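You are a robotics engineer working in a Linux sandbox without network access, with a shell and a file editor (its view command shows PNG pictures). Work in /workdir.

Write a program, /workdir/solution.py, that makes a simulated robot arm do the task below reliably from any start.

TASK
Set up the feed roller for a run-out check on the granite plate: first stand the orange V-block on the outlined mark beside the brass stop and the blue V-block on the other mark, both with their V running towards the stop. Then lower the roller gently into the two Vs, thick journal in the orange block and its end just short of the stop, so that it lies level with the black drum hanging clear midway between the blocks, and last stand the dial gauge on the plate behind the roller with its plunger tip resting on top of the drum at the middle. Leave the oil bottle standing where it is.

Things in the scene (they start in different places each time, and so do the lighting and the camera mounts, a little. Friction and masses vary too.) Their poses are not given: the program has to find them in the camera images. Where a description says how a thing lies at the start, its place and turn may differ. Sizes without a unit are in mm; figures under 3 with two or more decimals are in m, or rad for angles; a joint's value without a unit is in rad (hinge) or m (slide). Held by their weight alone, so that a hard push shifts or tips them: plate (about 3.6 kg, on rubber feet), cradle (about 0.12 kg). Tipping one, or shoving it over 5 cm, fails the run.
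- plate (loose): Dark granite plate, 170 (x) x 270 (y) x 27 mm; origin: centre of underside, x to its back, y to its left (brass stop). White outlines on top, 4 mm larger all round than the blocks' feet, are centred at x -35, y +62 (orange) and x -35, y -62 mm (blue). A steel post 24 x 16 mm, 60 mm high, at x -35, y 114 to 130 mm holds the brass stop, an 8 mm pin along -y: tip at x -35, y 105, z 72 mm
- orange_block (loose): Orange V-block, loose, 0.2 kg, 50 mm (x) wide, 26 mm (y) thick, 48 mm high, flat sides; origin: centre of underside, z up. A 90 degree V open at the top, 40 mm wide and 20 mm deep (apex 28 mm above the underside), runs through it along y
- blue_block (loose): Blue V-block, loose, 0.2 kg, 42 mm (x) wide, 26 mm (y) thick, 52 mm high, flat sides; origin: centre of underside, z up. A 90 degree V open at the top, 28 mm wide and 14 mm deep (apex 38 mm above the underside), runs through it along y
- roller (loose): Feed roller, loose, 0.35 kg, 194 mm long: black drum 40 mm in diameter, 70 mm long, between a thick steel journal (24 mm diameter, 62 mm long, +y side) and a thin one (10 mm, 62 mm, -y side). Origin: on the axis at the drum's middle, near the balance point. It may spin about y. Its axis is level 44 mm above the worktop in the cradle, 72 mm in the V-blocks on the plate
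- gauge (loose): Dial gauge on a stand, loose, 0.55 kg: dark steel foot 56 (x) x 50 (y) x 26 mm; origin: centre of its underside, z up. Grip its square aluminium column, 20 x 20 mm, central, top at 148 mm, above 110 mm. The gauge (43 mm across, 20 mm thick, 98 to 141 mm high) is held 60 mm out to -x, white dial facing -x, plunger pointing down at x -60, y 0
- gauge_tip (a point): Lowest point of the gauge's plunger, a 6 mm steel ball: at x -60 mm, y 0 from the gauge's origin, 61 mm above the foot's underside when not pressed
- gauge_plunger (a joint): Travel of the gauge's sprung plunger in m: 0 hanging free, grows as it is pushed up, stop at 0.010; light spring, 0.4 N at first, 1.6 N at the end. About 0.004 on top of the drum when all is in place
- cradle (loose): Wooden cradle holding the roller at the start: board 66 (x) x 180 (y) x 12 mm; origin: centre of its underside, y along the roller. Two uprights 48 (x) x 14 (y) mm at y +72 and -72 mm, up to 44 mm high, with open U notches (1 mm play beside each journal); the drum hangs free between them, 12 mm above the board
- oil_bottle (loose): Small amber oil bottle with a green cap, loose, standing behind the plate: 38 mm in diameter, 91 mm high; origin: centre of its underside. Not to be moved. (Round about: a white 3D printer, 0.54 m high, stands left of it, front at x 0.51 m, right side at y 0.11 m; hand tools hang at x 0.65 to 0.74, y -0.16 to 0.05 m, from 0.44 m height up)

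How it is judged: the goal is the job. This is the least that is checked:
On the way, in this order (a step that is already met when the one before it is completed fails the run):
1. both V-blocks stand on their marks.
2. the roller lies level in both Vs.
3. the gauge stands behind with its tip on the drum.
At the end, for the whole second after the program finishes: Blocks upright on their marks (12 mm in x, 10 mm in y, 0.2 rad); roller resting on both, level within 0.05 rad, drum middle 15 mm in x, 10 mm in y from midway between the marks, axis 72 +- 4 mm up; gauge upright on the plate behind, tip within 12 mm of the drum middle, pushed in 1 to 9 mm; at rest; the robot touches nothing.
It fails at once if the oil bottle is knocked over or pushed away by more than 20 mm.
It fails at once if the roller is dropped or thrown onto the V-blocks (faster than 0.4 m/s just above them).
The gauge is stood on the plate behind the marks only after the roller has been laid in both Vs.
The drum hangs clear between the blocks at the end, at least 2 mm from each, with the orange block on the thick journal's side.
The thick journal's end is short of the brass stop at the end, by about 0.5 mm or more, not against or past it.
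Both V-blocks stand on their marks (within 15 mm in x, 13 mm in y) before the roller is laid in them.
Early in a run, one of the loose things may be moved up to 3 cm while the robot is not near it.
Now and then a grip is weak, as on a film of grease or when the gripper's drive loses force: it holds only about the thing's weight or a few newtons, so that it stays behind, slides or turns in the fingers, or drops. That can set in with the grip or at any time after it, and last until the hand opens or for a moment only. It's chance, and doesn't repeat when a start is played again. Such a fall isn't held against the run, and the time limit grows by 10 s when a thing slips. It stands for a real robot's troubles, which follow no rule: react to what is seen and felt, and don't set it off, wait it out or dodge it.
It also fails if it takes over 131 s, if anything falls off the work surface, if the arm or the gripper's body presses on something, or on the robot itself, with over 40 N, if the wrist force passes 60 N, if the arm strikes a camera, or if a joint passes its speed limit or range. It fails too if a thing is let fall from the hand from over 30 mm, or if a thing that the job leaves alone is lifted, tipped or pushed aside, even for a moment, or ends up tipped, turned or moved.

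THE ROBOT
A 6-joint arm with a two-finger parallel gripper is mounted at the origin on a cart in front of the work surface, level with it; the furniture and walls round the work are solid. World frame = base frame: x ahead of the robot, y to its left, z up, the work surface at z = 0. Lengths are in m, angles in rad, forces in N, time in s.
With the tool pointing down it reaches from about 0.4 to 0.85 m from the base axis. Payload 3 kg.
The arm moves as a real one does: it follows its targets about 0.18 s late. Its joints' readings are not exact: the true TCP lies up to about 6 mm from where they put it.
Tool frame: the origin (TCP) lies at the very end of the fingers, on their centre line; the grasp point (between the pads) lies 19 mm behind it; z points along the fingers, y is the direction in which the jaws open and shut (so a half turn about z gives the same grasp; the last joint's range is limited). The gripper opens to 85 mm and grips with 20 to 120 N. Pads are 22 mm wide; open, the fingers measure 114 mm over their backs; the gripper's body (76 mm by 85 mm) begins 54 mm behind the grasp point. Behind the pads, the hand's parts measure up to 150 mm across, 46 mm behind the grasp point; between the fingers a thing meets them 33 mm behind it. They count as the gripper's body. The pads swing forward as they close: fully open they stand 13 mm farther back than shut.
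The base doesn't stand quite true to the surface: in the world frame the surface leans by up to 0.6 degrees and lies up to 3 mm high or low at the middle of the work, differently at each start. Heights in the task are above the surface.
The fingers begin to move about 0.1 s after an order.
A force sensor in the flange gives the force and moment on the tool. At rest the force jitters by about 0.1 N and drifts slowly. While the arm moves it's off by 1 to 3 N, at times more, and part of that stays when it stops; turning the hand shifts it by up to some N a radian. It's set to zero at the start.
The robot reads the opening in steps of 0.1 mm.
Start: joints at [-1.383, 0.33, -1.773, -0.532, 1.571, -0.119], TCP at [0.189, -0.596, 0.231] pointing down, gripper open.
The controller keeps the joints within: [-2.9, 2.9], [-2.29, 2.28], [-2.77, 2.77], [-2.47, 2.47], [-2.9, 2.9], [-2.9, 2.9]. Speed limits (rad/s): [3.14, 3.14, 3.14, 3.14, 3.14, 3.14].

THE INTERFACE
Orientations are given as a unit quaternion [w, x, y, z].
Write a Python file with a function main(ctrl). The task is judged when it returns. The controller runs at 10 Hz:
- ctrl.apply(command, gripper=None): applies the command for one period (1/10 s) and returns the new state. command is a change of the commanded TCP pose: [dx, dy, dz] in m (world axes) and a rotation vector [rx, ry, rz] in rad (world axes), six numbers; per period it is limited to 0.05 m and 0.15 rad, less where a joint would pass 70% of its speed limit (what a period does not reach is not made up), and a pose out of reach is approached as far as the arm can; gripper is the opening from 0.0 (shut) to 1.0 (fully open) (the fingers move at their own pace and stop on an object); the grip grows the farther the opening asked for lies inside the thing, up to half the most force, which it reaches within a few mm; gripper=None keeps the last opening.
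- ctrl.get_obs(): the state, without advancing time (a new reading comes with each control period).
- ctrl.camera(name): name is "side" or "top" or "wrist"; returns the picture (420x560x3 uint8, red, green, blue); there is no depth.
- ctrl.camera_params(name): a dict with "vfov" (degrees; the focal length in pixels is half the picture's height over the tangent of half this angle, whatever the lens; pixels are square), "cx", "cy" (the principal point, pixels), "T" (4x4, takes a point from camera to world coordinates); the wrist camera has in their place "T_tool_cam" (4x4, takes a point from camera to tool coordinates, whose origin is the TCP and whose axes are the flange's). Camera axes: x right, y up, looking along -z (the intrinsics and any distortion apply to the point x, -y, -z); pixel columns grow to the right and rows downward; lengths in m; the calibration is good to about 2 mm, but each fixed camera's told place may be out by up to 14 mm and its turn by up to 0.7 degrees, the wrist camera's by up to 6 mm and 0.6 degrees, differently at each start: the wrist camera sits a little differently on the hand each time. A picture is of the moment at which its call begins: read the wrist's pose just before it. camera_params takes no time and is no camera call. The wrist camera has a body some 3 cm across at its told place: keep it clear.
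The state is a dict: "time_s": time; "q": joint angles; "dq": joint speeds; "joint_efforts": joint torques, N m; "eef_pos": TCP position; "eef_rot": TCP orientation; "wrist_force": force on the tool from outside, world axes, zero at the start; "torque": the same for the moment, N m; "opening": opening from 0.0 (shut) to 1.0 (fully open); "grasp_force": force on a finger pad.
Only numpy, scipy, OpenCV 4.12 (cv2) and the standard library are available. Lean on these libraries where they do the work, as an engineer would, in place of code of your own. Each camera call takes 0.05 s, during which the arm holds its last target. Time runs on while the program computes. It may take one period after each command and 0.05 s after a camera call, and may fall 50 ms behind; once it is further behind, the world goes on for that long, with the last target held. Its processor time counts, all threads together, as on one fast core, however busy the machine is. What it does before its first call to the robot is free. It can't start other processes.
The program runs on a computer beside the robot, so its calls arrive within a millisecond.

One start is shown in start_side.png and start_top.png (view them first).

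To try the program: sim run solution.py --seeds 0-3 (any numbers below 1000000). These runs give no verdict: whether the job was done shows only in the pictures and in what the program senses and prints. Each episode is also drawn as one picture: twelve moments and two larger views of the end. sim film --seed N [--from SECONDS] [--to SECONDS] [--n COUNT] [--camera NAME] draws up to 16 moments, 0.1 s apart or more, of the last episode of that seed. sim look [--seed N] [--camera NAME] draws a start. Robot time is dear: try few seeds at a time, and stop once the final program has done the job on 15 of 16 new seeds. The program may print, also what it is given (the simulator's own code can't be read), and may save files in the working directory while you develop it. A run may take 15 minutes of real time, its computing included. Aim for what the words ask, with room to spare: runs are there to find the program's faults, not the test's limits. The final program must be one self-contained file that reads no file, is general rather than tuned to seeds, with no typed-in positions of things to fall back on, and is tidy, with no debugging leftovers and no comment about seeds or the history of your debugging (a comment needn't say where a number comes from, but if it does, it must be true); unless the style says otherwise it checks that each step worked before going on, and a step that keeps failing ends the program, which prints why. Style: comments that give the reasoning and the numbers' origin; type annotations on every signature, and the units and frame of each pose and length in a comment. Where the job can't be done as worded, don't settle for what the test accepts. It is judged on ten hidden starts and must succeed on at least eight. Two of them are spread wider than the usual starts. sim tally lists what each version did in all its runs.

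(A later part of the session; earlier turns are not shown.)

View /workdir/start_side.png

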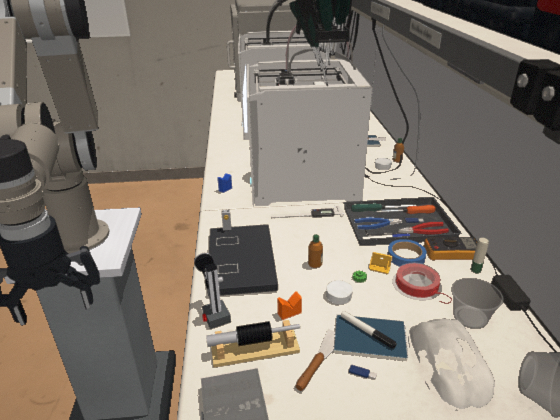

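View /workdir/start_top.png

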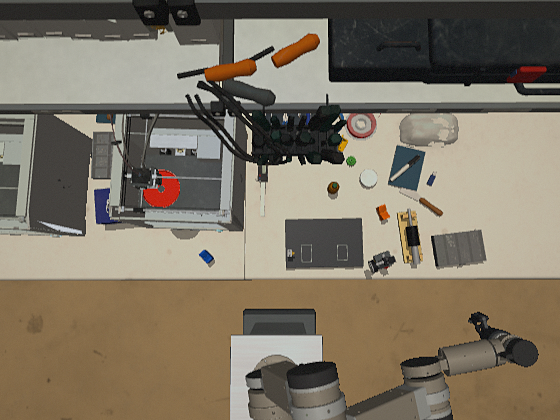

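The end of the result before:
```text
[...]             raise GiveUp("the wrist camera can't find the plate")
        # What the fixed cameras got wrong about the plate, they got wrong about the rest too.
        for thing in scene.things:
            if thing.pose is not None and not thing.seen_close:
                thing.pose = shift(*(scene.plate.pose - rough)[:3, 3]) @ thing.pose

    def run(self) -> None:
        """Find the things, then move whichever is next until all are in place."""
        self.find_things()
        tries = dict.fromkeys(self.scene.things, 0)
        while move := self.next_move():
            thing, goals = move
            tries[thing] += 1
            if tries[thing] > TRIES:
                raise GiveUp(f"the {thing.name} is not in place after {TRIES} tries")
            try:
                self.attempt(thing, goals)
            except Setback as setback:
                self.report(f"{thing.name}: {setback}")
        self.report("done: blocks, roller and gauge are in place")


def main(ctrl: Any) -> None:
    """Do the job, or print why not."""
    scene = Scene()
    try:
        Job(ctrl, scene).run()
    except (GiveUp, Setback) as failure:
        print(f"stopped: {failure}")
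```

```bash
cd /workdir; sed -n 314,600p dev/part2.py
```

```bash
cd /workdir; sed -n 600,818p dev/part2.py; cat dev/rec.py dev/show.py dev/replay.py
```

```bash
cd /workdir; python3 dev/show.py e13e3 22 45 | head -80
```

```text
    """The centre of a thing's bounding box, m, world."""
    corners = moved(thing.pose, thing.shape.corners)
    return (corners.min(0) + corners.max(0)) / 2


def make_things() -> list[Thing]:
    """Plate, orange block, blue block, roller, cradle, gauge and bottle, not yet located."""
    half, full = np.arange(0, np.pi, 0.26), np.arange(0, 2 * np.pi, 0.131)
    upright, quarter = np.eye(4), np.pi / 2
    blocks = [Thing(f"{colour} block", shape, (colour, 14 * MM * UP), half,
                    [upright, lying(shape, quarter), lying(shape, -quarter), lying(shape, y=quarter),
                     lying(shape, y=-quarter), lying(shape, np.pi)], block_grasps(width))
              for colour, shape, width in (("orange", ORANGE, 50), ("blue", BLUE, 42))]
    return [Thing("plate", PLATE, ("dark", np.array([0.04, 0, 0.027])), np.arange(-0.8, 0.81, 0.1), [upright]),
            *blocks,
            Thing("roller", ROLLER, ("black", np.zeros(3)), full, [shift(z=CRADLE_HEIGHT), shift(z=0.02)], roller_grasps()),
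            Thing("cradle", CRADLE, ("wood", np.zeros(3)), full, [upright]),
            Thing("gauge", GAUGE, ("black", np.array([-0.06, 0, 0.12])), full,
                  [upright, lying(GAUGE, quarter), lying(GAUGE, -quarter), lying(GAUGE, y=quarter + 0.15)],
                  gauge_grasps()),
            Thing("oil bottle", BOTTLE, ("green", 83 * MM * UP), np.zeros(1), [upright])]


# ---------------------------------------------------------------- the scene

WORK_X, WORK_Y = (0.30, 0.74), (-0.58, 0.40)  # m: the part of the bench that is searched
BOTTLE_X = (0.45, 0.82)  # m: the bottle stands farther back
STRAY = (-0.048, 0.048)  # m: covers a fixed camera's error (14 mm and 0.7 degrees) or a thing moved by 30 mm
# In plain view a true match scores 0.75 to 0.95; glare and cover lower that; chance ones seldom pass 0.55.
CLEAR_MATCH, GOOD_MATCH, FAIR_MATCH = 0.85, 0.72, 0.55
# One-sigma errors (world twists) of a first guess at a thing that rests on a surface.
FLAT = np.diag([0.02, 0.02, 0, 0, 0, 0.3])
RESTING = np.diag([0.02, 0.02, 3 * MM, 0.006, 0.006, 0.3])
ON_PLATE = np.diag([0.02, 0.02, 1 * MM, 0.006, 0.006, 0.3])
ASKEW = np.diag([0.02, 0.02, 0.01, 0.15, 0.15, 0.3])


def in_sight(view: View, places: Array) -> Array:
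    """Those of the places on the bench (m, world) that the furniture neither covers nor hides."""
    return places[~FURNITURE.hides(places + 0.02 * UP, view.camera[:3, 3])]


class Scene:
    """Where the things are, kept up to date from pictures."""

    def __init__(self) -> None:
        self.things = make_things()
        self.plate, self.orange, self.blue, self.roller, self.cradle, self.gauge, self.bottle = self.things

    def others(self, thing: Thing | None) -> list[tuple[Shape, Array]]:
        """Shape and pose of every located thing but this one."""
        return [(other.shape, other.pose) for other in self.things if other is not thing and other.pose is not None]

    def in_plate(self, pose: Array) -> Array:
        """A pose in the plate's frame."""
        return np.linalg.inv(self.plate.pose) @ pose

    def over_plate(self, points: Array) -> Array:
        """Which world points lie over the plate."""
        return (np.abs(moved(np.linalg.inv(self.plate.pose), points)[:, :2]) < (0.085, 0.135)).all(1)

    def on_plate(self, thing: Thing) -> bool:
        """Whether a thing's middle is over the plate."""
        return thing is not self.plate and bool(self.over_plate(middle(thing)[None])[0])

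    def survey(self, views: Sequence[View]) -> None:
        """First rough poses, from the two fixed cameras."""
        starts = [turn(z=yaw) for yaw in self.plate.yaws]
        places = grid(WORK_X, WORK_Y, 0.012)
        scores, poses = zip(*(search(view, PLATE, starts, in_sight(view, places), 0.012, FLAT, key=self.plate.key)
                              for view in views))
        if max(scores) < FAIR_MATCH:
            raise GiveUp("the plate can't be found")
        self.plate.pose = poses[np.argmax(scores)]
        if min(scores) > FAIR_MATCH and np.linalg.norm(twist(*poses)[:3]) < 0.12:
            # Both cameras are told a little wrong; they are made to agree on the mean of their plates.
            self.plate.pose = twisted(poses[0], twist(*poses) / 2)
            for view, pose in zip(views, poses):
                view.camera = self.plate.pose @ np.linalg.inv(pose) @ view.camera
        for thing in (self.orange, self.blue, self.roller, self.gauge, self.bottle):
            places = grid(BOTTLE_X if thing is self.bottle else WORK_X, WORK_Y, 5 * MM)
            places = places[~self.over_plate(places)]
            starts = [turn(z=yaw) @ thing.rests[0] for yaw in thing.yaws]
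            best = 1.5 * FAIR_MATCH
            for view, witness in (views, views[::-1]):
                score, pose = search(view, thing.shape, starts, in_sight(view, places), 5 * MM, FLAT, key=thing.key)
                # Clutter may resemble a thing from one side, but hardly from both.
                near = grid((-0.025, 0.025), (-0.025, 0.025), 5 * MM)
                total = 1.2 * score + 0.8 * search(witness, thing.shape, [pose], near, 5 * MM, FLAT)[0]
                if score > FAIR_MATCH - 0.1 and total > best:
                    best, thing.pose = total, pose
                if best > 2 * GOOD_MATCH:
                    break
            if thing.pose is None and thing is not self.bottle:  # a hidden bottle is left to the wrist camera
                raise GiveUp(f"the {thing.name} can't be found")
        self.cradle.pose = shift(z=-CRADLE_HEIGHT) @ self.roller.pose

    def share_seen(self, thing: Thing, view: View) -> float:
        """The share of a thing's edges that should be in plain sight."""
        points = moved(thing.pose, thing.shape.edges[thing.shape.visible_edges(view.eye_in(thing.pose), 120), :3])
        seen = view.sees(points)
        return float((~hidden(view, points[seen], self.screens(thing, view))).sum() / len(points))

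    def screens(self, thing: Thing, view: View) -> list[tuple[Shape, Array]]:
        """The other things that hide some of this one."""
        points = moved(thing.pose, thinned(thing.shape.edges, 60)[:, :3])
        return [other for other in self.others(thing) if hidden(view, points, [other]).any()]

    def seated(self, thing: Thing) -> tuple[Array, Array]:
        """The thing's pose with a small lean and a small gap to the bench or the plate taken out,
        so that errors don't add up from look to look, and how far that pose may be off."""
        pose = thing.pose
        axis = pose[:3, np.abs(pose[2, :3]).argmax()]
        lean = np.cross(axis * np.sign(axis[2]), UP)
        if np.linalg.norm(lean) < 0.06:
            pose = twisted(pose, np.r_[0, 0, 0, lean])
        on_plate = self.on_plate(thing)
        gap = moved(pose, thing.shape.corners)[:, 2].min() - self.plate.pose[2, 3] - PLATE_TOP * on_plate
        if thing is self.plate or abs(gap) > 8 * MM:
            return pose, RESTING
        return shift(z=-gap) @ pose, ON_PLATE if on_plate else RESTING

    def track(self, thing: Thing, view: View, trusted: bool = True) -> bool:
        """Find a thing near where it was last known, in a wrist view; tells whether it was found.

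        A glimpse, or a view that is not trusted, doesn't replace a measurement that it agrees with."""
        share = self.share_seen(thing, view)
        if share < (0.25 if thing is self.plate else 0.4):  # a quarter of the plate is still plenty
            return False
        screens = self.screens(thing, view)
        guess, freedom = self.seated(thing)
        score, pose = 0.0, guess
        if thing.seen_close:
            near = (-6 * MM, 6 * MM)
            score, pose = search(view, thing.shape, [guess], grid(near, near, 2 * MM), 2 * MM, freedom, screens)
        if score < GOOD_MATCH:
            yaws = np.arange(-0.4, 0.41, 0.1) if len(thing.yaws) > 1 else [0.0]
            starts = [twisted(guess, np.r_[0, 0, 0, 0, 0, yaw]) for yaw in yaws]
            wide = search(view, thing.shape, starts, grid(STRAY, STRAY, 4 * MM), 4 * MM, freedom, screens)
            if wide[0] > score + 0.08:
                score, pose = wide
        if score < FAIR_MATCH:
            return False
        has_moved = np.linalg.norm(pose[:3, 3] - thing.pose[:3, 3]) > 5 * MM and score > GOOD_MATCH
        if has_moved or not thing.seen_close or (trusted and (share > 0.65 or score > CLEAR_MATCH)):
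            thing.pose, thing.seen_close = pose, True
        return True

    def update(self, view: View, skip: Thing | None = None) -> set[Thing]:
        """Track all things in a wrist view; returns those found."""
        if self.bottle.pose is None:
            self.recover(self.bottle, view, BOTTLE_X, WORK_Y, close=True)
        # Tall ones come first, as they hide the others.
        order = [thing for thing in (self.gauge, self.bottle, self.roller, self.orange, self.blue, self.cradle)
                 if thing is not skip and thing.pose is not None]
        riders, before = [thing for thing in order if self.on_plate(thing)], self.plate.pose
        found = {self.plate} if self.track(self.plate, view) else set()
        # Each view has its own bias of a few mm, so what stands on the plate is kept relative to it.
        for thing in riders:
            thing.pose = self.plate.pose @ np.linalg.inv(before) @ thing.pose
        with_plate = self.plate.pose is not before
        return found | {thing for thing in order if self.track(thing, view, with_plate or thing not in riders)}

    def recover(self, thing: Thing, view: View, x: Sequence[float], y: Sequence[float], close: bool) -> bool:
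        """Look for a thing, lying any way up, within world ranges (m); tells whether it was found."""
        places = in_sight(view, grid(x, y, 5 * MM))
        places[:, 2] = self.plate.pose[2, 3] + PLATE_TOP * self.over_plate(places)
        best = (0.0, thing.pose)
        for rest in thing.rests:
            starts = [turn(z=yaw) @ rest for yaw in thing.yaws]
            found = search(view, thing.shape, starts, places, 5 * MM, RESTING if close else FLAT, key=thing.key)
            best = max(best, found, key=lambda item: item[0])
            if best[0] > CLEAR_MATCH:
                break
        if close and 0.4 < best[0] < CLEAR_MATCH and thing.grasps:
            best = max(best, self.slanted(thing, view, best[1]), key=lambda item: item[0])
        if best[0] < FAIR_MATCH + 0.07:
            return False
        thing.pose, thing.seen_close = best[1], close
        return True

    def slanted(self, thing: Thing, view: View, rough: Array) -> tuple[float, Array]:
        """Best match (score, pose) of a thing that leans on something, near a rough pose."""
        corners = moved(rough, thing.shape.corners)
        near = grid((-0.02, 0.02), (-0.02, 0.02), 5 * MM) + np.r_[corners.mean(0)[:2], corners[:, 2].min() + 5 * MM]
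        found = [search(view, thing.shape, [rough], grid((-0.01, 0.01), (-0.01, 0.01), 5 * MM), 5 * MM, ASKEW)]
        for x, y in ((0.4, 0), (0.8, 0), (1.2, 0), (0, 0.4), (0, 0.8), (0, 1.2)):
            if thing is not self.roller or 0 < x < 0.5:
                starts = [turn(z=heading(rough) + quarter * np.pi / 2 + extra) @ lying(thing.shape, x, y)
                          for quarter, extra in product(range(4), (-0.2, 0, 0.2))]
                found.append(search(view, thing.shape, starts, near, 5 * MM, ASKEW))
        score, pose = max(found, key=lambda item: item[0])
        return score - 0.04, pose  # more freedom always fits a little better

    def clearance(self, points: Array, skip: Thing | None) -> float:
        """The least distance (m, at most 0.05) of world points from the furniture and other things."""
        least = min(0.05, FURNITURE.distances(points).min())
        for shape, pose in self.others(skip):
            corners = moved(pose, shape.corners)
            near = points[((points > corners.min(0) - 0.05) & (points < corners.max(0) + 0.05)).all(1)]
            if len(near):
                least = min(least, shape.distances((near - pose[:3, 3]) @ pose[:3, :3]).min())
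        return float(least)


# ---------------------------------------------------------------- planning

APPROACH = 0.05  # m along the fingers, on the way into and out of a grasp
GRIP_ROOM = 12 * MM  # wanted round the hand there: about four times the error of a measured place
BENCH_EDGE = 0.36  # m: x of the bench's front edge, measured in the wrist pictures
CLUTTER_X = 0.61  # m: the tins and tools that lie about on the bench begin behind this
LOOK_HEIGHT = 0.20  # m: the TCP clears the gauge (148 mm) and the camera takes in the whole plate


def crowding(room: float, wanted: float) -> float:
    """Cost, in seconds of travel, of having less room than wanted (both m); 30 s at none."""
    return 30 * max(0.0, 1 - room / wanted) ** 2


def station_cost(scene: Scene, station: Array, opening: int, thing: Thing) -> float:
    """Cost of gripping or releasing a thing at a station; infinite if it can't be done."""
    way = [station, drawn_back(station, APPROACH / 2), drawn_back(station, APPROACH)]
    joints = min(joint_room(point) for point in way)
    if joints < 0.01:
        return np.inf
    points = np.vstack([robot_points(point, hand_points(opening)) for point in way])
    room = min(scene.clearance(points, thing), points[:, 2].min() - scene.plate.pose[2, 3] + 2 * MM)
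    return crowding(room, GRIP_ROOM) + crowding(joints, 0.15) / 3 if room > 1.5 * MM else np.inf


class HeightMap:
    """The top of whatever stands on each cell of the bench, widened by each of several margins."""

    CELL, CORNER, CELLS = 3 * MM, np.array([0.1, -0.85]), (280, 470)  # m; world x, y of the first cell; counts
    MARGINS = (2, 5, 8, 11)  # cells: from 6 mm, for things just seen, to 33 mm, for things that may have moved

    def __init__(self, scene: Scene, skip: Thing | None) -> None:
        tops = np.full(self.CELLS, scene.plate.pose[2, 3], np.float32)
        solids = [moved(pose, part.corners) for shape, pose in scene.others(skip) for part in shape.parts]
        for corners in sorted(solids, key=lambda solid: solid[:, 2].max()):
            outline = cv2.convexHull(np.ascontiguousarray(self.cells(corners)[:, ::-1]))
            cv2.fillConvexPoly(tops, outline, float(corners[:, 2].max()))
        self.layers = np.array([cv2.dilate(tops, cv2.getStructuringElement(cv2.MORPH_ELLIPSE, (2 * margin + 1,) * 2))
                                for margin in self.MARGINS])

    def cells(self, points: Array) -> Array:
        """Row and column of world points."""
        cells = (points[..., :2] - self.CORNER) / self.CELL + 0.5
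        return np.clip(cells, 0, np.subtract(self.CELLS, 1)).astype(np.int32)

    def lift_needed(self, points: Array, layer: Array) -> float:
        """How far (m) world points (stations, n, 3) must rise to clear the given layer at each station."""
        cells = self.cells(points)
        return float((self.layers[layer[:, None], cells[..., 0], cells[..., 1]] - points[..., 2]).max())


def span(start: Array, end: Array) -> Array:
    """About how far the hand's outer parts move between stations, m."""
    change = end - start
    return np.linalg.norm(change[..., :3], axis=-1) + 0.1 * np.linalg.norm(change[..., 3:], axis=-1)


def sampled(corners: Sequence[Array]) -> Array:
    """Stations about 20 mm apart along straight legs between corners."""
    return np.vstack([np.linspace(a, b, 2 + int(span(a, b) / 0.02)) for a, b in zip(corners, corners[1:])])


def route_cost(heights: HeightMap, stations: Array, body: Array, least: float, budget: float) -> float:
    """Cost of passing close to the furniture; infinite if closer than `least` (m), if over budget,
    or if the arm can't follow."""
    rooms = []
    for station in stations:
        points = robot_points(station, body)
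        rooms.append(FURNITURE.distances(points).min())
        if rooms[-1] < least or crowding(rooms[-1], 0.025) > budget or joint_room(station) < 0.02:
            return np.inf
        if heights.lift_needed(points[None, len(body):], np.ones(1, int)) > -0.01:  # the link, when it leans
            return np.inf
    return float(np.mean([crowding(room, 0.04) for room in rooms]) + crowding(min(rooms), 0.025))


def choose_route(scene: Scene, start: Array, end: Array, body: Array, cargo: Thing | None,
                 lowest: float) -> list[Array]:
    """Stations that lead up from start and across to above end, at or above the height `lowest` (m).

    `body` holds the points (m, tool frame) that must stay clear. Low routes are preferred,
    above all with a cargo, so that a thing that slips has only a short way to fall."""
```

```text
    above all with a cargo, so that a thing that slips has only a short way to fall."""
    heights = HeightMap(scene, cargo)
    # 8 mm from the furniture is the least allowed, unless the ends themselves are closer.
    least = min(8 * MM, *(FURNITURE.distances(robot_points(side, body)).min() - MM for side in (start, end)))
    first, last = at_height(start, 0), at_height(end, 0)
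    across = np.r_[np.cross(UP, (last - first)[:3]), 0, 0, 0]
    across /= max(np.linalg.norm(across), 1e-6)
    plans = [[first, last]]
    for share, detour, turned in product((0.05, 0.3, 0.5, 0.75), (0, 0.04, -0.04, 0.08, -0.08, 0.14, -0.14), (0, 0.5, 1)):
        via = first + (last - first) * np.repeat([share, turned], 3) + detour * across
        if via[0] > BENCH_EDGE + 0.015:
            plans.append([first, via, last])
    # Where the printer leaves no room to turn on the way, the hand draws back and turns on the spot.
    for y in (first[1], last[1], 0.0, -0.15):
        plans.append([first, *(np.r_[BENCH_EDGE + 0.035, y, side[2:]] for side in (first, last)), last])
    timed = []
    for plan in plans:
        cost = sum(sum(travel_time(a, b, 0.3)) for a, b in zip(plan, plan[1:]))
        if cargo and len(plan) > 2:  # what slips near the edge may fall off the bench
            cost += crowding(plan[1][0] - BENCH_EDGE, 0.08) / 4
        timed.append((cost, plan))
    best, choice = np.inf, None
    for cost, plan in sorted(timed, key=lambda option: option[0]):
        if cost >= best:
            break
        stations = sampled(plan)
        points = np.array([moved(station_pose(station), body) for station in stations])
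        from_ends = np.minimum(span(first, stations), span(stations, last))
        layer = np.minimum(from_ends / 0.04, len(heights.MARGINS) - 1).astype(int)
        level = max(lowest, heights.lift_needed(points, layer) + (0.015 if cargo else 0.025))
        cost += (level - lowest) * (50 if cargo else 8)
        if cost >= best:
            continue
        # The empty hand may slope down to that level or up from it; a cargo is carried level.
        sides = (level, level) if cargo else (max(level, start[2]), max(level, end[2]))
        corners = [at_height(corner, height) for corner, height in zip(plan, np.linspace(*sides, len(plan)))]
        cost += route_cost(heights, sampled(corners), body, least, best - cost)
        if cost < best:
            best, choice = cost, corners
    if choice is None:
        raise Setback("no route has room")
    return choice


def carrying_route(scene: Scene, thing: Thing, held: Array, width: float, start: Array, end: Array) -> list[Array]:
    """Route between stations for a thing of a width (mm) whose pose in the tool frame is `held`."""
    cargo = moved(held, np.vstack([thinned(thing.shape.corners, 100), thinned(thing.shape.edges, 150)[:, :3]]))
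    body = np.vstack([hand_points(round(width)), cargo])
    return choose_route(scene, start, end, body, thing, max(start[2], end[2] + 0.015))


def ranked_grasps(scene: Scene, thing: Thing, goals: Sequence[Array], now: Array) -> Iterator[tuple[Grasp, int]]:
    """Possible grasps, each with the index of a goal pose; most room and least turning first."""
    queue = []
    for hold, (index, goal) in product(thing.grasps, enumerate(goals)):
        pick, place = thing.pose @ hold.entry, goal @ hold.tool
        if max(pick[2, 2], place[2, 2]) < -0.5:  # the hand leans by 60 degrees at the most
            pick, place = pose_station(pick), pose_station(place)
            turning = (abs(pick[5] - now[5]) + abs(place[5] - pick[5])) / 1.35
            heappush(queue, (hold.cost + 0.6 * turning, len(queue), hold, index, [place, pick]))
    while queue:  # the slow clearance checks are made only for whichever grasp leads
        cost, number, hold, index, unchecked = heappop(queue)
        if unchecked:
            cost += station_cost(scene, unchecked.pop(), hold.opening, thing)
            if cost < np.inf:
                heappush(queue, (cost, number, hold, index, unchecked))
        elif thing.shape.distances(moved(hold.entry, hand_points(hold.opening))).min() > 2 * MM:
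            yield hold, index


def choose_grasp(scene: Scene, thing: Thing, goals: Sequence[Array], now: Array) -> tuple[Grasp, int]:
    """The best grasp, and the index of its goal pose, with which the thing can also be carried there."""
    tried = set()
    for hold, index in ranked_grasps(scene, thing, goals, now):
        attitude = (index, *hold.entry[:3, :3].round(2).ravel())
        if attitude in tried:  # a grasp that differs only in depth would fare no better
            continue
        with suppress(Setback):
            carrying_route(scene, thing, np.linalg.inv(hold.tool), hold.width,
                           pose_station(thing.pose @ hold.entry), pose_station(goals[index] @ hold.tool))
            return hold, index
        tried.add(attitude)
        if len(tried) == 8:  # each costs up to half a second
            break
    raise NoGrasp("no grasp has room")


def staging_poses(scene: Scene, thing: Thing) -> list[Array]:
    """Poses on a free patch of bench nearby, where a thing can be put down to be gripped afresh."""
    places = grid((BENCH_EDGE + 0.05, CLUTTER_X - 0.05), (-0.48, 0.32), 0.02) + scene.plate.pose[2, 3] * UP
    places = places[np.argsort(np.linalg.norm(places - middle(thing), axis=1))]
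    # A block on its head needs two quarter turns; anything else can be stood up at once.
    rests = thing.rests[1:5] if thing.pose[2, 2] < -0.5 else thing.rests[:1]
    ring = np.array([(np.cos(angle), np.sin(angle), 0) for angle in np.arange(16) * np.pi / 8])
    patch = np.vstack([radius * ring + 0.01 * UP for radius in (0, 0.025, 0.05)])
    roomy = [place for place in places if scene.clearance(place + patch, thing) > 0.02
             and FURNITURE.distances(place + patch).min() > 0.04]
    spots = roomy[:1] + [place for place in roomy if np.linalg.norm(place - roomy[0]) > 0.15][:1]
    poses = [shift(*spot) @ turn(z=heading(thing.pose) + quarter * np.pi / 2) @ rest
             for spot, quarter, rest in product(spots, range(4), rests)]
    return [pose for pose in poses if scene.clearance(moved(pose, thing.shape.corners), thing) > 0.015]


def tightness(scene: Scene, thing: Thing, goals: Sequence[Array], now: Array) -> float:
    """Cost of the squeeze in gripping a thing with its best grasp; infinite if it has none."""
    best = next(ranked_grasps(scene, thing, goals, now), None)
    return station_cost(scene, pose_station(thing.pose @ best[0].entry), best[0].opening, thing) if best else np.inf


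def find_blocker(scene: Scene, thing: Thing, goals: Sequence[Array], now: Array) -> Thing | None:
    """A neighbour on the bench that alone leaves the hand too little room to grip a thing."""
    tight = crowding(6 * MM, GRIP_ROOM)
    neighbours = [other for other in (scene.gauge, scene.orange, scene.blue)
                  if other is not thing and not scene.on_plate(other)
                  and np.linalg.norm((middle(other) - middle(thing))[:2]) < 0.2]
    if neighbours and tightness(scene, thing, goals, now) > tight:
        for other in neighbours:
            pose, other.pose = other.pose, None
            freed = tightness(scene, thing, goals, now) <= tight
            other.pose = pose
            if freed:
                return other
    return None


def poses_aside(scene: Scene, blocker: Thing, thing: Thing) -> list[Array]:
    """Poses for a blocker, turned or shifted as little as will do, that leave the hand room at a thing."""
    changes = [np.r_[offset, 0, 0, yaw] for offset in grid((-0.09, 0.09), (-0.09, 0.09), 0.03)
               for yaw in np.arange(-3, 5) * np.pi / 4]
    outline, poses = thinned(blocker.shape.edges, 150)[:, :3], []
    for change in sorted(changes, key=lambda change: span(np.zeros(6), change)):
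        pose = twisted(blocker.pose, change)
        points = moved(pose, outline)
        tall = points[points[:, 2] > 0.04]
        if (BENCH_EDGE + 0.04 < pose[0, 3] < CLUTTER_X - 0.03 and scene.clearance(points, blocker) > 0.012
                and np.linalg.norm((tall - middle(thing))[:, :2], axis=1).min() > 0.10):  # the hand takes 75 mm
            poses.append(pose)
        if len(poses) == 4:
            break
    return poses or staging_poses(scene, blocker)


def choose_lookout(scene: Scene, target: Array, yaw: float) -> Array:
    """A station from which the wrist camera sees a world point (m) well, near a given turn."""
    height = max(LOOK_HEIGHT, target[2] + 0.155)
    options = []
    for extra, ahead, aside in product(np.arange(-4, 5) * np.pi / 6, (0.02, 0.06, 0.11), (0, 0.06, -0.06)):
        place = target - moved(turn(z=yaw + extra), np.array([ahead, aside, 0]))
        options.append((abs(extra) + 12 * (ahead + abs(aside)), np.r_[place[:2], height, 0, 0, yaw + extra]))
    for _, station in sorted(options, key=lambda option: option[0]):
        points = robot_points(station, hand_points(FULL_OPENING))
        if joint_room(station) > 0.12 and scene.clearance(points, None) > 0.025:
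            return station
    raise Setback("no place to look from")


# ---------------------------------------------------------------- the job

TIME_LIMIT = 131.0
TRIES = 6  # for each thing
Goals = Callable[[], list[Array]]  # gives a thing's equally good goal poses from the latest measurements


class Job:
    """The steps of the task and their checks."""

    def __init__(self, ctrl: Any, scene: Scene) -> None:
        self.arm = Arm(ctrl)
        self.scene = scene
        self.held = np.eye(4)  # pose of the thing in the hand, tool frame
        self.held_seen = True  # whether the last picture bore that pose out

    def report(self, text: str) -> None:
        """Print a line with the time."""
        print(f"{self.arm.state['time_s']:5.1f} s  {text}")

    # ---- looking

    def travel(self, station: Array, lowest: float) -> None:
        """Take the empty hand to a station, crossing at or above a height (m)."""
        body = hand_points(round(self.arm.opening))
        for corner in choose_route(self.scene, self.arm.station, station, body, None, lowest):
            self.arm.move(corner)
        self.arm.move(station)

    def look_at(self, target: Array, yaw: float | None = None) -> tuple[View, set[Thing]]:
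        """Look down at a world point (m); returns the view and the things found in it."""
        station = choose_lookout(self.scene, target, self.arm.station[5] if yaw is None else yaw)
        self.travel(station, min(self.arm.station[2], station[2]))
        self.arm.set_opening(FULL_OPENING)  # only now, as the way here may have been narrow
        self.arm.settle()
        view = self.arm.wrist_view()
        return view, self.scene.update(view)

    def locate(self, thing: Thing, yaw: float | None = None) -> None:
        """Measure a thing with the wrist camera, searching for it if it is not where it was."""
        if thing not in self.look_at(middle(thing), yaw)[1]:
            self.search_for(thing)

    def search_for(self, thing: Thing) -> None:
        """Find a thing that has fallen or strayed: close by first, then with the fixed cameras."""
        self.arm.move(at_height(self.arm.station, max(self.arm.station[2], LOOK_HEIGHT + 0.02)))
        for last in (False, True):
            x, y, _ = target = middle(thing)
            thing.pose, guess = None, thing.pose
            try:
                view, _ = self.look_at(np.r_[x, y, np.clip(target[2], 0.065, 0.09)])
            finally:
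                thing.pose = guess
            if self.scene.recover(thing, view, (x - 0.14, x + 0.14), (y - 0.14, y + 0.14), close=True):
                self.scene.update(view, skip=thing)
                return
            if last:
                break
            aside = np.r_[0.33, -0.52, 0.26, 0, 0, np.clip(self.arm.station[5], -3, 1)]  # out of the cameras' way
            self.travel(aside, LOOK_HEIGHT)
            if not any(self.scene.recover(thing, self.arm.fixed_view(name), (BENCH_EDGE, 0.70), WORK_Y, close=False)
                       for name in ("top", "side")):
                break

# ======== development recorder
import pickle as _pk, os as _os, time as _t, hashlib as _h, traceback as _tb
_main=main; _EV=[]; _LOG=[]; _IM=[]
class _Rec:
    def __init__(s,c): s.c=c; s.o=None
    def apply(s,c,g=None):
        o=s.c.apply(c,g); _LOG.append((np.array(c),g,o)); s.o=o; return o
    def get_obs(s): s.o=s.c.get_obs(); return s.o
    def camera(s,n):
        im=s.c.camera(n); _IM.append((n,s.o,im,s.c.camera_params(n))); return im
    def camera_params(s,n): return s.c.camera_params(n)
_search=search
def search(view,shape,starts,offsets,*a,**k):
    r=_search(view,shape,starts,offsets,*a,**k)
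    name=[n for n in ('PLATE','ORANGE','BLUE','ROLLER','GAUGE','CRADLE','BOTTLE','PADS') if globals()[n] is shape][0]
    _EV.append(('search',[i for i,x in enumerate(_IM) if x[2] is view.image][0],name,r[0],r[1],view.camera,len(starts),starts[0])); return r
def _wrap(cls,n):
    f=getattr(cls,n)
    def g(*a,**k):
        _EV.append(('call',_LOG[-1][2]['time_s'] if _LOG else 0,n,[getattr(x,'name','') for x in a[1:2]])); return f(*a,**k)
    setattr(cls,n,g)
for _n in ('plan','pick','let_go','search_for','measure_held','look_at'): _wrap(Job,_n)
_wrap(Arm,'lower_to_touch')
def main(ctrl):
    try: _main(_Rec(ctrl))
    except Exception: _tb.print_exc(); print(_tb.format_exc())
    finally:
        tag=_h.md5(_IM[1][3]['T'].tobytes()).hexdigest()[:5]; print('tag',tag)
        _pk.dump((_LOG,_IM,_EV),open(f'/workdir/dev/data/r_{tag}.pkl','wb'))
from util import *
sys.path.insert(0,'/workdir')
import solution as S
tag=sys.argv[1]; log,IM,EV=pickle.load(open(f'dev/data/r_{tag}.pkl','rb'))
t0,t1=(float(sys.argv[2]),float(sys.argv[3])) if len(sys.argv)>3 else (0,999)
ims={}
for e in EV:
    if e[0]=='call':
        if t0<=e[1]<=t1 and '-q' not in sys.argv: print(f'{e[1]:.1f}',e[2],e[3])
        continue
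    _,i,name,sc,p,cam,n,st=e
    nm,o,im,par=IM[i]
    if not t0<=o['time_s']<=t1: continue
    v=S.View(im,par,cam)
    if i not in ims: ims[i]=im.copy(); cv2.putText(ims[i],f"{i} t={o['time_s']:.1f}",(5,20),0,.6,(255,0,255),2)
    draw(ims[i],v,getattr(S,name),p,1,(0,255,0) if sc>.72 else (255,255,0) if sc>.55 else (255,0,0))
    if '-q' not in sys.argv: print(f'    im{i} {name} n{n} {sc:.2f}',p[:3,3]*1000,f'{S.heading(p):.3f}',(S.twist(st,p)*np.r_[1e3,1e3,1e3,1,1,1]).round(2) if n==1 else '')
L=[x[...,::-1] for i,x in sorted(ims.items())]
if len(L)>16: L=L[-16:]
c=4 if len(L)>9 else 3
L+=[np.zeros_like(L[0])]*(-len(L)%c)
cv2.imwrite('dev/z.png',np.vstack([np.hstack(L[k:k+c]) for k in range(0,len(L),c)]))
from util import *
sys.path.insert(0,'/workdir')
import solution as S
from solution import *
def state(tag,t):
    log,IM,EV=pickle.load(open(f'dev/data/r_{tag}.pkl','rb')); sc=Scene()
    for e in EV:
        if e[0]=='search' and e[3]>.7 and IM[e[1]][1]['time_s']<=t and e[2]!='PADS':
            [x for x in sc.things if x.shape is getattr(S,e[2])][0].pose=e[4]
    o=[l[2] for l in log if l[2]['time_s']<=t][-1]
    j=Job.__new__(Job);j.scene=sc
    return sc,j,pose_station(tool(o))
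```

```text
    im9 BLUE n9 0.97 [418.4248 240.3602  -2.1154] 0.284 
22.3 plan ['blue block']
22.3 pick ['blue block']
27.1 measure_held ['blue block']
    im10 BLUE n1 0.73 [418.826  242.4764   9.6156] 0.283 [-0.48  2.11 -1.01 -0.01 -0.   -0.  ]
    im10 BLUE n1 0.74 [418.8518 242.3161  10.1149] 0.283 [-0.46  1.95 -0.51  0.   -0.   -0.  ]
    im10 BLUE n21 0.79 [414.9823 255.421  -17.3627] 0.285 
27.5 measure_held ['blue block']
    im11 BLUE n1 0.81 [414.2588 255.9377 -19.1176] 0.284 [-0.16  0.73 -1.66 -0.   -0.    0.  ]
    im11 BLUE n1 0.81 [414.2551 255.944  -19.1077] 0.284 [-0.16  0.74 -1.65  0.   -0.    0.  ]
    im11 BLUE n21 0.72 [415.0537 253.4748 -25.0329] 0.284 
27.7 lower_to_touch ['']
29.2 let_go []
30.0 search_for ['blue block']
30.9 look_at ['']
    im12 BLUE n13 0.96 [420.5284 240.8439  -1.0924] 0.280 
32.6 look_at ['']
    im13 BLUE n1 0.97 [420.7018 240.9949  -2.1339] 0.285 [ 0.17  0.15 -1.47  0.   -0.    0.  ]
34.3 plan ['blue block']
34.3 pick ['blue block']
39.0 measure_held ['blue block']
    im14 BLUE n1 0.74 [421.1113 243.0426   9.7964] 0.284 [-0.41  1.9  -0.81 -0.01 -0.   -0.  ]
    im14 BLUE n1 0.74 [421.1339 242.8936  10.2551] 0.284 [-0.39  1.75 -0.35  0.    0.   -0.  ]
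    im14 BLUE n21 0.80 [417.3173 255.8956 -16.9499] 0.286 
39.4 measure_held ['blue block']
    im15 BLUE n1 0.79 [416.4879 256.5792 -19.0595] 0.286 [-0.27  0.9  -2.02  0.    0.    0.  ]
    im15 BLUE n1 0.79 [416.4958 256.5483 -19.0846] 0.286 [-0.26  0.86 -2.05  0.   -0.    0.  ]
    im15 BLUE n21 0.74 [416.5001 257.001  -30.4236] 0.286 
39.6 lower_to_touch ['']
41.1 let_go []
42.0 search_for ['blue block']
42.9 look_at ['']
    im16 BLUE n13 0.96 [422.893  241.409   -1.0272] 0.284 
44.5 look_at ['']
```

View /workdir/dev/z.png

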